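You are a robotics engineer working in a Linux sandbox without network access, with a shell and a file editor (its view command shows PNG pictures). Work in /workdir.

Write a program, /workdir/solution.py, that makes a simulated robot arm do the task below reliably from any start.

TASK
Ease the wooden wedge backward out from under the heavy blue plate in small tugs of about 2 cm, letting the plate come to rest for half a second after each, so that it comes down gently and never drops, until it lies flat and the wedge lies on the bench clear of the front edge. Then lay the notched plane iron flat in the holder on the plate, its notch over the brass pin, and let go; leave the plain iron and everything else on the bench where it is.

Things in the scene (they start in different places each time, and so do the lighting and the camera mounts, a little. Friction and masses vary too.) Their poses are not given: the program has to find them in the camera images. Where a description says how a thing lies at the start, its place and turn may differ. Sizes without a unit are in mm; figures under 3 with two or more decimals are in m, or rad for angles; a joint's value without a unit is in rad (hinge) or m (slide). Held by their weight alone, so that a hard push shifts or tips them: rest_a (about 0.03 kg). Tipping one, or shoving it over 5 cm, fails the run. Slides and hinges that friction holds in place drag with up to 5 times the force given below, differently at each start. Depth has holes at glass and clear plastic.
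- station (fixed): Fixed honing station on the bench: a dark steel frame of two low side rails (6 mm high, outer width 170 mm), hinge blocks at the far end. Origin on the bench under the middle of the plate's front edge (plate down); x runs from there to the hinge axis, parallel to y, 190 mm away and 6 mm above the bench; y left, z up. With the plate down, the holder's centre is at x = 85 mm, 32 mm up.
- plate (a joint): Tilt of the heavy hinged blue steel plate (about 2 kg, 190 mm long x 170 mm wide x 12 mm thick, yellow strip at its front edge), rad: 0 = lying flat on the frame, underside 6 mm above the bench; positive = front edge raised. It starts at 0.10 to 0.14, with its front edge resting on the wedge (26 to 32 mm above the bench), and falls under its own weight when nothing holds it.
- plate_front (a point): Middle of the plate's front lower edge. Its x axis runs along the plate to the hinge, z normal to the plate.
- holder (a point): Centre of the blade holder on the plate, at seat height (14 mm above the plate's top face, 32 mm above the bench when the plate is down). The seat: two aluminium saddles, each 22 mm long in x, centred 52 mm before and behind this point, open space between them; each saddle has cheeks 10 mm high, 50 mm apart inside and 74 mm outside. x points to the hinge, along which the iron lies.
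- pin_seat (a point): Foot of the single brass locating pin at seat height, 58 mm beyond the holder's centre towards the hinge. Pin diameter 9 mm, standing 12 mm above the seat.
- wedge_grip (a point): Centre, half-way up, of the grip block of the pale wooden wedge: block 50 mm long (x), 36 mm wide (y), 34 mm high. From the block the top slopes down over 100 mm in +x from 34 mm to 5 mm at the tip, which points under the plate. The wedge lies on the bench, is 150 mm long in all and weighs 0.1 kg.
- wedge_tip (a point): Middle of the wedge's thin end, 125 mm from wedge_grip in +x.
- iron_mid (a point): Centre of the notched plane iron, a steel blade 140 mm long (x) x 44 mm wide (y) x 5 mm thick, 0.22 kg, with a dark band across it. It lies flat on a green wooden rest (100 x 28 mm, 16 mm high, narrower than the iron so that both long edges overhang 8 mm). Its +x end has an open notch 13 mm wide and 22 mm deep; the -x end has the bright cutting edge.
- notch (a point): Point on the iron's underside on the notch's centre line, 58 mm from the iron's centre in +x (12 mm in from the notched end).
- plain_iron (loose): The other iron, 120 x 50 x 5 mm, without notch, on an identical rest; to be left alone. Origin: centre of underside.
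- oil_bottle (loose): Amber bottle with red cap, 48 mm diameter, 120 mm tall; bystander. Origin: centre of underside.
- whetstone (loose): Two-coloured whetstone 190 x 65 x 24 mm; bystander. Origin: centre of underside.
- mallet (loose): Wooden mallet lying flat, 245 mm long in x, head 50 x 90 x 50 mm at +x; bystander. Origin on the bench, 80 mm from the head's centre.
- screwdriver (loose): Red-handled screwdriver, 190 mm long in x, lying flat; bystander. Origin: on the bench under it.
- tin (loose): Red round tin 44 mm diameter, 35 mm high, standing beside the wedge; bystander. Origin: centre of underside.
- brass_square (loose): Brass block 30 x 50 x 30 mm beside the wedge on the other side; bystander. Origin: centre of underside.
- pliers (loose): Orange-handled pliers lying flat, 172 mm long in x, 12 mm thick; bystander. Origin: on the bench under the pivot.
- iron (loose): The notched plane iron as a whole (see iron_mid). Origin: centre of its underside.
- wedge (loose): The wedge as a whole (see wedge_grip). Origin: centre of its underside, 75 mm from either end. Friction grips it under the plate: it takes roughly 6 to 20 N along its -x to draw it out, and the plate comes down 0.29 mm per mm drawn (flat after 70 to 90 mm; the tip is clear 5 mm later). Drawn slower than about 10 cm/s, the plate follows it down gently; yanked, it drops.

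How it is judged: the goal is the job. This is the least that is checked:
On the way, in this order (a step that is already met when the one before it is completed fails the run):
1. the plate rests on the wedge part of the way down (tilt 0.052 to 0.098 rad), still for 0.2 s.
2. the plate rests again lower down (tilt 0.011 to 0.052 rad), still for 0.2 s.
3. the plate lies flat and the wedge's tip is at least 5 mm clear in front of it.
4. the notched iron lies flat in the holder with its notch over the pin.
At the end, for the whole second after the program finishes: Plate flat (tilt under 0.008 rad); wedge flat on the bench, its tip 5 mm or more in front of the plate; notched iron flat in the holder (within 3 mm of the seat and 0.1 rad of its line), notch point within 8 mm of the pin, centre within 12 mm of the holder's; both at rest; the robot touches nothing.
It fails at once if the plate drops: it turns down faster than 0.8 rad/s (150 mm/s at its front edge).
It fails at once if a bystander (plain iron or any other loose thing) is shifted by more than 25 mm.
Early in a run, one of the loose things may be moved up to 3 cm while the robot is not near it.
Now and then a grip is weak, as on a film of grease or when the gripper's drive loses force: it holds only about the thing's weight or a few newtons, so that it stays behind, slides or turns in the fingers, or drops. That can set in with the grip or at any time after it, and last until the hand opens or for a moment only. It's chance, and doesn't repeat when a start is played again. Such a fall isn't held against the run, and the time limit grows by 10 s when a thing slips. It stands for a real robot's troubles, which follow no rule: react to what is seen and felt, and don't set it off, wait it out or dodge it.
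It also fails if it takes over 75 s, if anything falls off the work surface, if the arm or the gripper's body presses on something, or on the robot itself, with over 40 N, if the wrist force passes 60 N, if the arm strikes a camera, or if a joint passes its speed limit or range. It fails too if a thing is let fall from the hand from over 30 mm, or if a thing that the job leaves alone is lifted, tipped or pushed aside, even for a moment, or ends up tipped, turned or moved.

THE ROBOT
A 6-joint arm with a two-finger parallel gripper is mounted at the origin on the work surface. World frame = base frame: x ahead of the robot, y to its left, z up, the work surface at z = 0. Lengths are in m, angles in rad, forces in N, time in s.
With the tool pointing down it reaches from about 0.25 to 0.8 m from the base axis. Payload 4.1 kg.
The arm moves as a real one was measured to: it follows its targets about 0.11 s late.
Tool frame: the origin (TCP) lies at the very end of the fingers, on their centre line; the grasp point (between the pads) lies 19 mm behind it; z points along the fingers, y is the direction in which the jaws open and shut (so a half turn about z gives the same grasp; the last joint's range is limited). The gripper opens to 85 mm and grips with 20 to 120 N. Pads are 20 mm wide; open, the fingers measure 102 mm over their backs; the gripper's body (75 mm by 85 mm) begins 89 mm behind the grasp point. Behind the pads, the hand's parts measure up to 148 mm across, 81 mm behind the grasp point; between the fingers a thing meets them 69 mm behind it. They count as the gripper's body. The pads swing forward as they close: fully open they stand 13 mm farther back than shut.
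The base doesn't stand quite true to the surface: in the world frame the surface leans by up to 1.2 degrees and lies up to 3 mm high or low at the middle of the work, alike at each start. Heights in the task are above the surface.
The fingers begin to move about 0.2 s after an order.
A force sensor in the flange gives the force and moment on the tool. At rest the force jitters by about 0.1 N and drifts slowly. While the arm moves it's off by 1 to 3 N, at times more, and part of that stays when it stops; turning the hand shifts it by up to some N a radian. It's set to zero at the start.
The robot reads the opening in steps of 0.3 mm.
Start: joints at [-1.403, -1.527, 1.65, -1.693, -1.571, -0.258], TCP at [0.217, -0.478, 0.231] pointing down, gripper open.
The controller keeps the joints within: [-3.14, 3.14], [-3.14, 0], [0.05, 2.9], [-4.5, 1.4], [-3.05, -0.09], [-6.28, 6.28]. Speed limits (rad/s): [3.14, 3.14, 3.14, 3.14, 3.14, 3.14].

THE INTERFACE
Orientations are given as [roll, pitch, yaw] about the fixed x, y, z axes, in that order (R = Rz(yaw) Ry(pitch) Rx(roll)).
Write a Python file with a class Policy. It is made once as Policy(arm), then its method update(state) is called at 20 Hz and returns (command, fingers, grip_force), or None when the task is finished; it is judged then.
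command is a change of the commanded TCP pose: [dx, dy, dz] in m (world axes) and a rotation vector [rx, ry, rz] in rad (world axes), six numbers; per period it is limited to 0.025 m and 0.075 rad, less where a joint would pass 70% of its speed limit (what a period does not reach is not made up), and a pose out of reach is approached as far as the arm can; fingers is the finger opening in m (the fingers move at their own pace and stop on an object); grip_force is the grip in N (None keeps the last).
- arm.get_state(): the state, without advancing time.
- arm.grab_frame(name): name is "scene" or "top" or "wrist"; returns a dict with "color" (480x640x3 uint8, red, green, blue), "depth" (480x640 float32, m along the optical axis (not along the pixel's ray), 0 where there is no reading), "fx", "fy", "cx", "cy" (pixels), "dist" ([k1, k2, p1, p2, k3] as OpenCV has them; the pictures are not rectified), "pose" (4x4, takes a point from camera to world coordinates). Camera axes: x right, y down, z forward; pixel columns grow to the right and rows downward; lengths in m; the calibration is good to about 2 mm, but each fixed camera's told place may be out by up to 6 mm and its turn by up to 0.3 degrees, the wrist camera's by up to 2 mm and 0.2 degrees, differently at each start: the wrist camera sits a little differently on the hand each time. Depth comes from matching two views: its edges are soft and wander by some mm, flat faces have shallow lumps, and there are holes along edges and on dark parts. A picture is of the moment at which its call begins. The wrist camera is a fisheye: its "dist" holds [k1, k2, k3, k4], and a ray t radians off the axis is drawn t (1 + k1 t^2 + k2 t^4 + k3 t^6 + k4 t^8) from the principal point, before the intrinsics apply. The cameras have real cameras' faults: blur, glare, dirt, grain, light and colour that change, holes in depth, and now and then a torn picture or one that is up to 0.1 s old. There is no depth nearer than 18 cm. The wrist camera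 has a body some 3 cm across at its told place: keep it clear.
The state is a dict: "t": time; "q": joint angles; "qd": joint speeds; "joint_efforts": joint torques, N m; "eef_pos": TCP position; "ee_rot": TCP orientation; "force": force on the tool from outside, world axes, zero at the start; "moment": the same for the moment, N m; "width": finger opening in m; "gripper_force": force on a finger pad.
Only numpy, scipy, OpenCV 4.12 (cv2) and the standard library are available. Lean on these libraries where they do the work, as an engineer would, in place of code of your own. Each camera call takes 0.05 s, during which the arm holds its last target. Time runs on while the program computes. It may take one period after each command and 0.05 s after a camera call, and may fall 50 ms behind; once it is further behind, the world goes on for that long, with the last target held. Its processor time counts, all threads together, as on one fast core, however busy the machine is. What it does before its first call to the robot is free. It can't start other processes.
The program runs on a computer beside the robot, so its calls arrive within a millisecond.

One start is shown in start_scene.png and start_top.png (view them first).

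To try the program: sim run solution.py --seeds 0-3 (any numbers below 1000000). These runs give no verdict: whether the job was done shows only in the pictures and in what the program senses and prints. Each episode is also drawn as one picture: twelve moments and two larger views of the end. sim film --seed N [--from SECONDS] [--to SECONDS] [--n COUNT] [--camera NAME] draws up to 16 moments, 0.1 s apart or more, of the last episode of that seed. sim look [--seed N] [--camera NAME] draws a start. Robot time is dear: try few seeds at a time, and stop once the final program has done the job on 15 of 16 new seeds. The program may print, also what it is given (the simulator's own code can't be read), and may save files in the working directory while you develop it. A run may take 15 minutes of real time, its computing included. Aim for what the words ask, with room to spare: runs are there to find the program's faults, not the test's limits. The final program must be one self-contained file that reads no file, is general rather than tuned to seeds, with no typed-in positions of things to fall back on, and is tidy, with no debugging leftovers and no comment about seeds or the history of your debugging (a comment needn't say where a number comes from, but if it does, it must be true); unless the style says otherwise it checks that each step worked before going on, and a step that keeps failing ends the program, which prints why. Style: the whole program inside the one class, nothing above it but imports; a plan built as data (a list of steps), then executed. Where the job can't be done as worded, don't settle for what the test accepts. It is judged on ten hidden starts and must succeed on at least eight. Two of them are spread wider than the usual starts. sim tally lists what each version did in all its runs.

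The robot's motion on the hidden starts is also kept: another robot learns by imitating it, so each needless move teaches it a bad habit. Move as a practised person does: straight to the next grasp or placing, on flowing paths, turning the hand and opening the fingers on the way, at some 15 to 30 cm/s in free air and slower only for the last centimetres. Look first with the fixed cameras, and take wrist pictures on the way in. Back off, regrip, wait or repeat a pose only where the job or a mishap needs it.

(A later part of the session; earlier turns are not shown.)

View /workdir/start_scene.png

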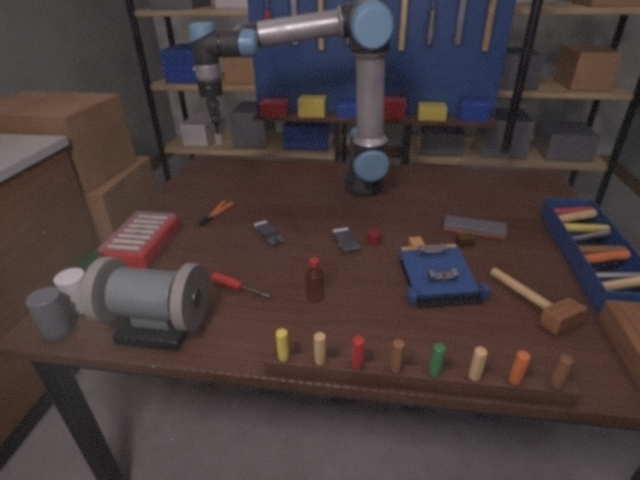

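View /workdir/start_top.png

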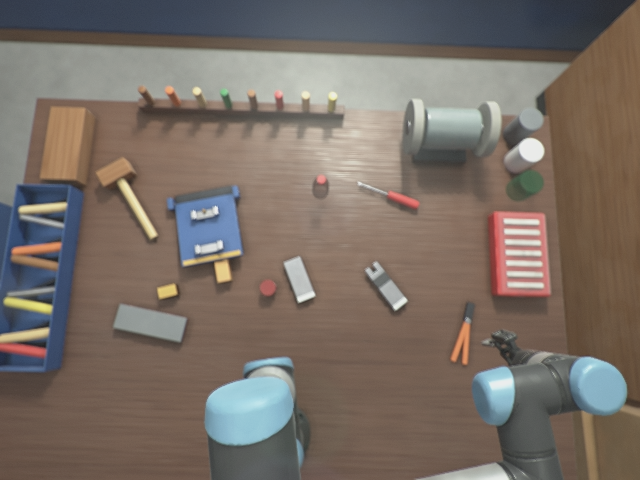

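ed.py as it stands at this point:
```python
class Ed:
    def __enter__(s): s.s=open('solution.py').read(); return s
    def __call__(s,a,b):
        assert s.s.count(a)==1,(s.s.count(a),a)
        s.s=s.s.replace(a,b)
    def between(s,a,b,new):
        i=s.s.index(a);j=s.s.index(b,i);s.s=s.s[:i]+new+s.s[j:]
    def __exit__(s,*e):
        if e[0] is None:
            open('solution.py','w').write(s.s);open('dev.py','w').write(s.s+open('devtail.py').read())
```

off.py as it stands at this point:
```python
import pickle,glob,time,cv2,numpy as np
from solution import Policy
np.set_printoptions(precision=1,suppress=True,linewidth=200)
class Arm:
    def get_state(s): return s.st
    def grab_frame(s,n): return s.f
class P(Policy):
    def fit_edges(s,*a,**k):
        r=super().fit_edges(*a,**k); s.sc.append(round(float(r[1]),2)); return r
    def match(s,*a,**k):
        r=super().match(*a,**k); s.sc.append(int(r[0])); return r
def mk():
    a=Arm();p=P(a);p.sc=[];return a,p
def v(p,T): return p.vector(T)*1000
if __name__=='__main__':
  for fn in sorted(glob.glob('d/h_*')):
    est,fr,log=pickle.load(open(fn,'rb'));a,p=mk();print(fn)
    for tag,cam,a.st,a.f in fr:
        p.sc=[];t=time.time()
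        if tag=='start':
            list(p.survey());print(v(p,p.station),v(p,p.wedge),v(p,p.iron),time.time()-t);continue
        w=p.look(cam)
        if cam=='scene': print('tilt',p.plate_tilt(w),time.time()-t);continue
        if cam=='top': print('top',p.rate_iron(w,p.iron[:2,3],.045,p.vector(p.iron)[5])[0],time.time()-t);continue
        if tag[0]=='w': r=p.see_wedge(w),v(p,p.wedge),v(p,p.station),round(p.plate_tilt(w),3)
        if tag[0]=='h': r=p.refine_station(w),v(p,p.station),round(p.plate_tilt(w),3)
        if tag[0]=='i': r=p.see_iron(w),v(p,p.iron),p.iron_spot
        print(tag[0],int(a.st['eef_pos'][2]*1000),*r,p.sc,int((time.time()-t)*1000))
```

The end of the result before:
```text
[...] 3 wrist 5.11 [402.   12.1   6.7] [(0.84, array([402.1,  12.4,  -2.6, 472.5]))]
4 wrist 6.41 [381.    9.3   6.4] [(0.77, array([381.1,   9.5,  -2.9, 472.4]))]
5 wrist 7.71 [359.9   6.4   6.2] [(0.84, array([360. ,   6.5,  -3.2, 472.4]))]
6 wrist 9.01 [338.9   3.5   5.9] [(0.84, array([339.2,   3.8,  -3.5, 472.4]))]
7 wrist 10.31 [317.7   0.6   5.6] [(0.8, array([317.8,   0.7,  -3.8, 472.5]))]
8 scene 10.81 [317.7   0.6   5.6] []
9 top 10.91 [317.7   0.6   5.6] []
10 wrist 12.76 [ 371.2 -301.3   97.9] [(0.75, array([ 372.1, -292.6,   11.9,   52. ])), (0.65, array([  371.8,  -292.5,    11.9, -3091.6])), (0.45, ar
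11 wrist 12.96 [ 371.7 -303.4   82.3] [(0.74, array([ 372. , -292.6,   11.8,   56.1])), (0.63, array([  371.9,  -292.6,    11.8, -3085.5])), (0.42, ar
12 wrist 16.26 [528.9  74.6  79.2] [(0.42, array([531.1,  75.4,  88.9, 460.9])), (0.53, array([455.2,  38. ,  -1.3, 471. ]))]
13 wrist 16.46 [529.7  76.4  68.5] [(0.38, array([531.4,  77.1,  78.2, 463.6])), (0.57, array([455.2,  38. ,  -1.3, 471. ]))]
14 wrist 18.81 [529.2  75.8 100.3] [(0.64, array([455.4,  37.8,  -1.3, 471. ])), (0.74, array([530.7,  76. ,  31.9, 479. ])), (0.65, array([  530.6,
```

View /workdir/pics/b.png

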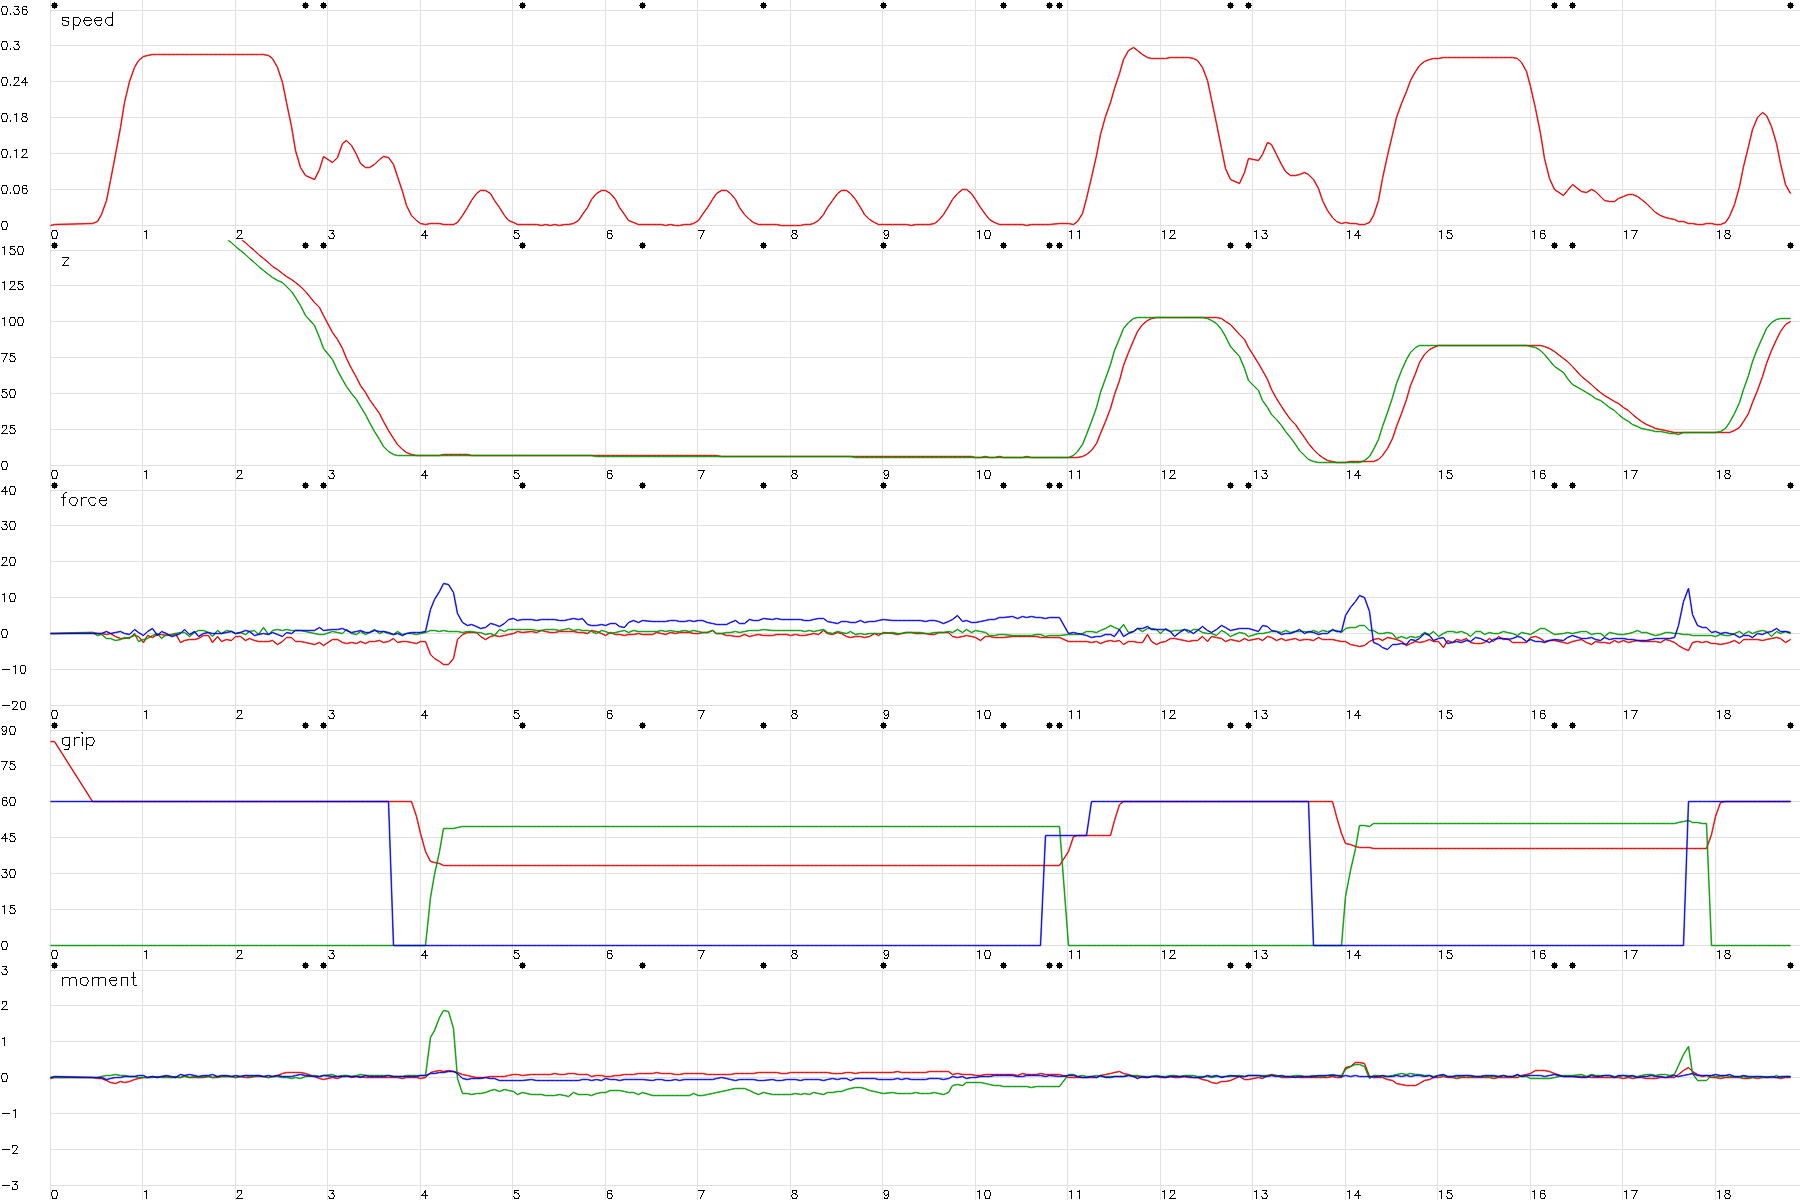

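```bash
cd /workdir; python3 - <<'E'
from ed import Ed
with Ed() as r:
    r('''        if cost < self.CLEAR_MATCH:
            self.iron = iron
''','''        self.iron = self.shift(*self.top_error, 0) @ (iron if cost < self.CLEAR_MATCH else self.iron)
''')
E
python3 -m pyflakes solution.py 2>/dev/null; sim run solution.py --seeds 300-307 | grep -vE 'drawn|printed|done'; sim tally | tail -1
```

```text
seed 300: ran (20.55 s, 0.25 s of it while the program computed)
  peaks (forces smoothed over 0.04 s; joint_speed as a share of its limit): {'wrist_N': 15.02, 'joint_speed': 0.22}
     19.2 s  iron seated: notch -0.4 mm along and -0.4 mm across from the pin, -0.0 mm high, 0.000 rad off
seed 301: ran (21.62 s, 0.28 s of it while the program computed)
  peaks (forces smoothed over 0.04 s; joint_speed as a share of its limit): {'wrist_N': 12.93, 'joint_speed': 0.22}
     20.3 s  iron seated: notch -0.3 mm along and -0.0 mm across from the pin, 0.2 mm high, 0.002 rad off
seed 302: ran (20.12 s, 0.37 s of it while the program computed)
  peaks (forces smoothed over 0.04 s; joint_speed as a share of its limit): {'wrist_N': 16.39, 'joint_speed': 0.23}
     18.8 s  iron seated: notch -0.7 mm along and -0.3 mm across from the pin, 0.1 mm high, 0.000 rad off
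seed 303: ran (21.78 s, 0.43 s of it while the program computed)
  peaks (forces smoothed over 0.04 s; joint_speed as a share of its limit): {'wrist_N': 13.4, 'joint_speed': 0.25}
     20.4 s  iron seated: notch 0.4 mm along and -0.3 mm across from the pin, 0.1 mm high, 0.001 rad off
seed 304: ran (21.52 s, 0.32 s of it while the program computed)
  peaks (forces smoothed over 0.04 s; joint_speed as a share of its limit): {'wrist_N': 14.8, 'joint_speed': 0.21}
     20.2 s  iron seated: notch -1.1 mm along and -0.7 mm across from the pin, 0.2 mm high, 0.006 rad off
seed 305: ran (20.16 s, 0.31 s of it while the program computed)
  peaks (forces smoothed over 0.04 s; joint_speed as a share of its limit): {'wrist_N': 18.61, 'joint_speed': 0.24}
     18.8 s  iron seated: notch -0.8 mm along and -0.5 mm across from the pin, 0.4 mm high, 0.016 rad off
seed 306: ran (20.71 s, 0.31 s of it while the program computed)
  peaks (forces smoothed over 0.04 s; joint_speed as a share of its limit): {'wrist_N': 13.6, 'joint_speed': 0.22}
     19.4 s  iron seated: notch -0.4 mm along and -0.4 mm across from the pin, 0.2 mm high, 0.012 rad off
seed 307: ran (21.98 s, 0.28 s of it while the program computed)
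  peaks (forces smoothed over 0.04 s; joint_speed as a share of its limit): {'wrist_N': 13.65, 'joint_speed': 0.24}
     20.6 s  iron seated: notch -0.3 mm along and 0.2 mm across from the pin, 0.4 mm high, 0.002 rad off
8 run
version 14, solution.py as it stands: 8 runs, on seeds 300-307; peak wrist force 19 N, highest fall 0 mm, largest shift of a thing to be left alone 0 mm
```

```bash
cd /workdir; sim run solution.py --seeds 308-315 | grep -vE 'drawn|printed|done'; sim tally | tail -1; python3 - <<'E'
import cv2,numpy as np,glob
im=[cv2.imread(glob.glob(f'pics/film_*_{s}.png')[0])[675:,:600][40:400,100:500] for s in range(300,316)]
cv2.imwrite('pics/c.png',np.vstack([np.hstack(im[i:i+4]) for i in range(0,16,4)]))
E
```

View /workdir/pics/c.png

```text
seed 308: ran (20.42 s, 0.32 s of it while the program computed)
  peaks (forces smoothed over 0.04 s; joint_speed as a share of its limit): {'wrist_N': 15.31, 'joint_speed': 0.22}
     19.1 s  iron seated: notch -0.8 mm along and -0.0 mm across from the pin, 0.0 mm high, 0.004 rad off
seed 309: ran (22.41 s, 0.36 s of it while the program computed)
  peaks (forces smoothed over 0.04 s; joint_speed as a share of its limit): {'wrist_N': 18.77, 'joint_speed': 0.23}
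      5.6 s  the wedge slipped 19 mm; taking a new grip
     21.1 s  iron seated: notch -1.3 mm along and -0.1 mm across from the pin, 0.2 mm high, 0.008 rad off
seed 310: ran (21.22 s, 0.42 s of it while the program computed)
  peaks (forces smoothed over 0.04 s; joint_speed as a share of its limit): {'wrist_N': 16.51, 'joint_speed': 0.27}
     19.9 s  iron seated: notch -0.5 mm along and -0.4 mm across from the pin, 0.2 mm high, 0.012 rad off
seed 311: ran (23.12 s, 0.33 s of it while the program computed)
  peaks (forces smoothed over 0.04 s; joint_speed as a share of its limit): {'wrist_N': 16.69, 'joint_speed': 0.24}
      5.9 s  the wedge slipped 19 mm; taking a new grip
     21.8 s  iron seated: notch -0.2 mm along and -0.1 mm across from the pin, 0.1 mm high, 0.010 rad off
seed 312: ran (20.48 s, 0.33 s of it while the program computed)
  peaks (forces smoothed over 0.04 s; joint_speed as a share of its limit): {'wrist_N': 14.3, 'joint_speed': 0.22}
     19.1 s  iron seated: notch -1.0 mm along and -0.4 mm across from the pin, 0.3 mm high, 0.004 rad off
seed 313: ran (22.67 s, 0.32 s of it while the program computed)
  peaks (forces smoothed over 0.04 s; joint_speed as a share of its limit): {'wrist_N': 14.08, 'joint_speed': 0.22}
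     21.3 s  iron seated: notch -1.1 mm along and -0.5 mm across from the pin, -0.1 mm high, 0.008 rad off
seed 314: ran (20.77 s, 0.33 s of it while the program computed)
  peaks (forces smoothed over 0.04 s; joint_speed as a share of its limit): {'wrist_N': 17.49, 'joint_speed': 0.24}
     19.4 s  iron seated: notch -0.4 mm along and -0.3 mm across from the pin, 0.3 mm high, 0.002 rad off
seed 315: ran (20.42 s, 0.33 s of it while the program computed)
  peaks (forces smoothed over 0.04 s; joint_speed as a share of its limit): {'wrist_N': 13.44, 'joint_speed': 0.22}
     19.1 s  iron seated: notch -0.5 mm along and -0.1 mm across from the pin, 0.3 mm high, 0.010 rad off
8 run
version 14, solution.py as it stands: 16 runs, on seeds 300-315; peak wrist force 19 N, highest fall 0 mm, largest shift of a thing to be left alone 0 mm
```

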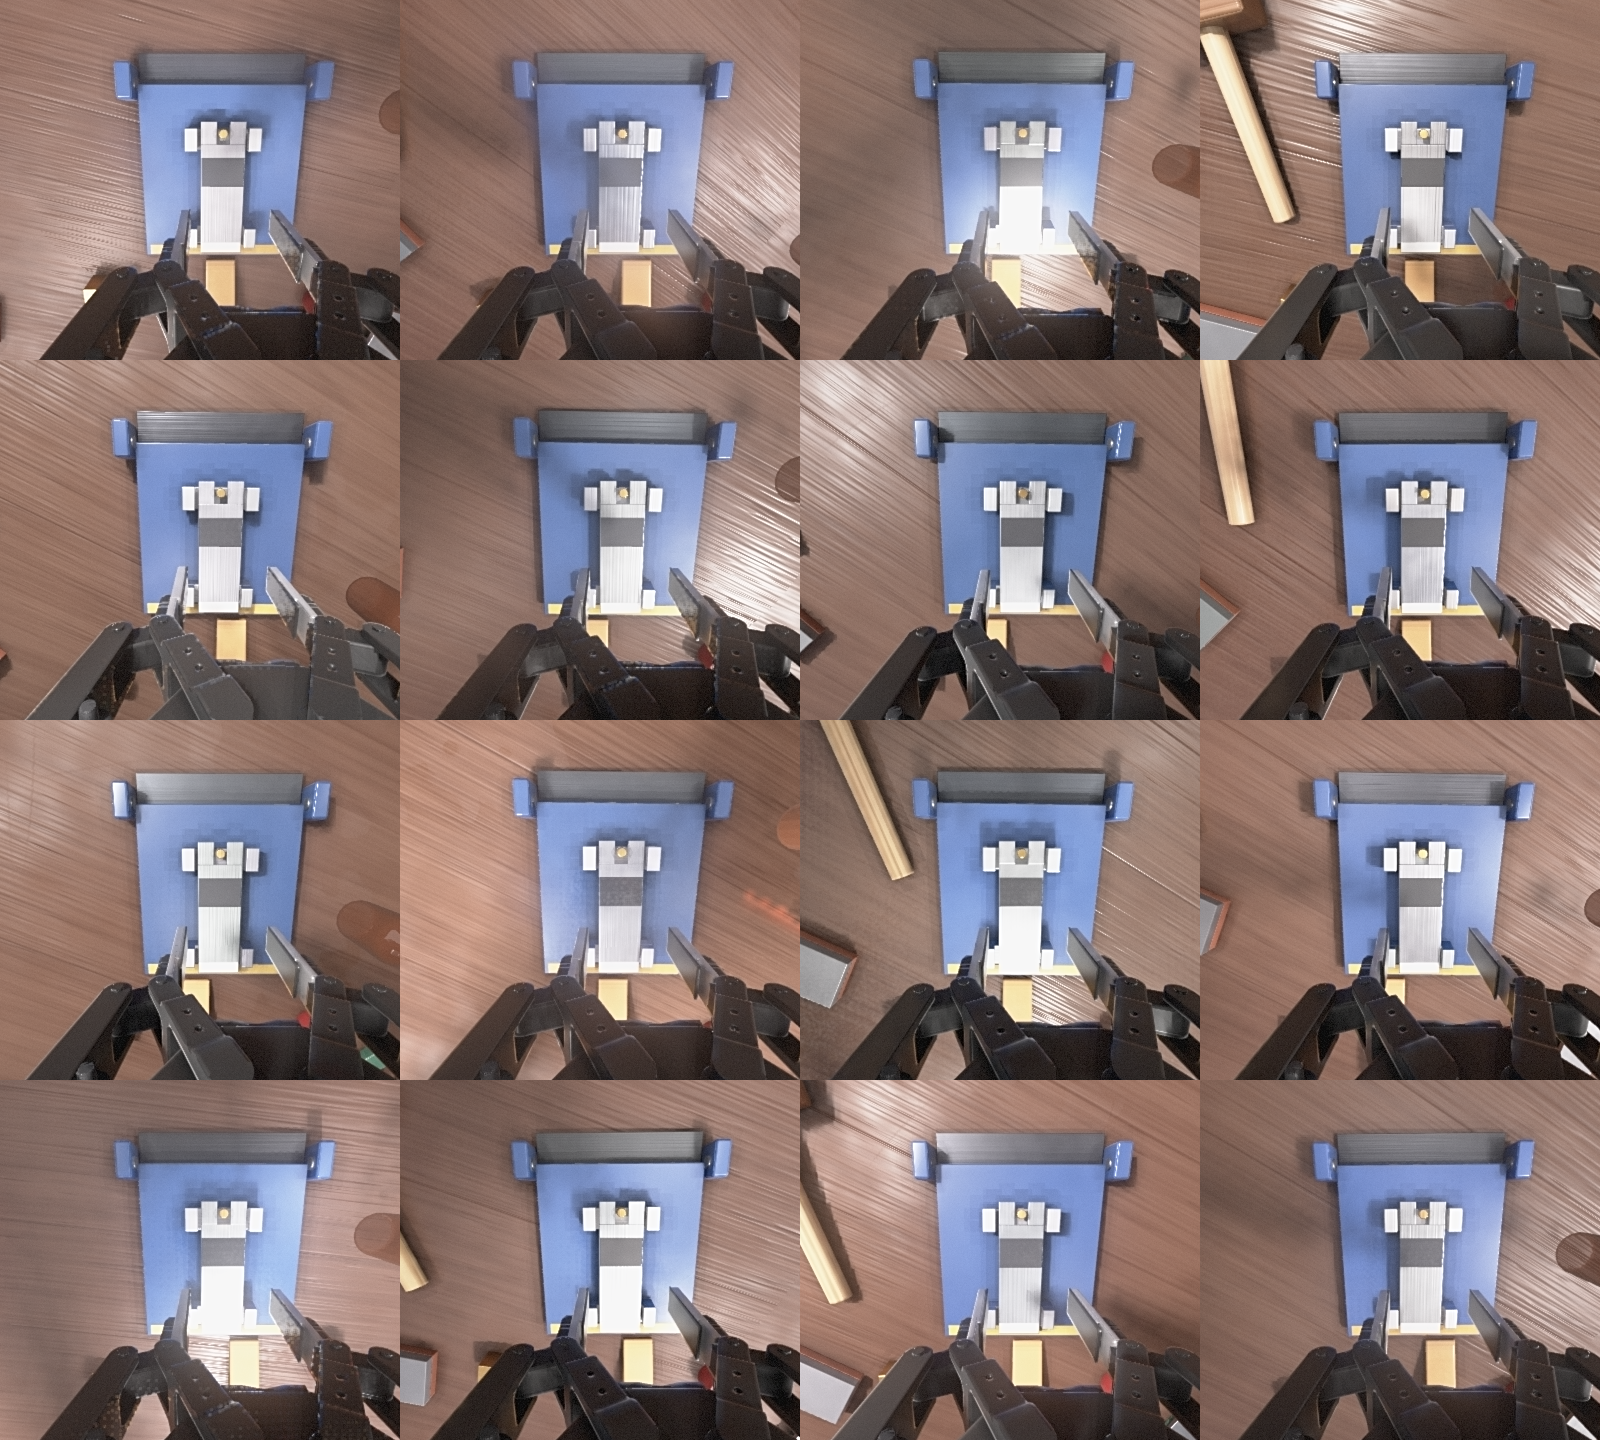

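```bash
cd /workdir; cat > mock.py <<'E'
from off import *
from scipy.spatial.transform import Rotation as R
F,L=pickle.load(open('d/r_9652.pkl','rb'));a,p=mk();a.st,a.f=F[0]['st'],F[0]['f'];list(p.survey())
k=[i for i,f in enumerate(F) if f['cam']=='wrist' and f['st']['t']>16.9 and not f['pre']['holding']][0]
p.__dict__.update(F[k]['pre']);p.iron_astray=True;p.opening=0.;st=dict(F[k]['st'],width=0.,force=np.zeros(3));a.st=st;a.f=F[k]['f']
p.running=p.grip_iron();n=0
while (r:=p.update(st)) is not None:
    n+=1;st['eef_pos']=st['eef_pos']+r[0][:3];st['ee_rot']=(R.from_rotvec(r[0][3:])*R.from_euler('xyz',st['ee_rot'])).as_euler('xyz')
    st['width']=max(r[1],.041) if st['eef_pos'][2]<.02 else r[1];st['t']+=.05
print(n,p.holding,v(p,p.iron),st['eef_pos']*1e3)
E
python3 mock.py; mkdir -p dev && mv d *.py dev/ && mv dev/solution.py . ; rm -rf __pycache__; sim tally | tail -1; ls; grep -niE 'seed|debug|open\(' solution.py
```

```text
74 0.044 [ 432.9 -242.1   -0.5   -1.1   -9.4  363.2] [ 431.1 -242.8   -8.5]
version 14, solution.py as it stands: 16 runs, on seeds 300-315; peak wrist force 19 N, highest fall 0 mm, largest shift of a thing to be left alone 0 mm
dev
pics
solution.py
start_scene.png
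start_top.png
```

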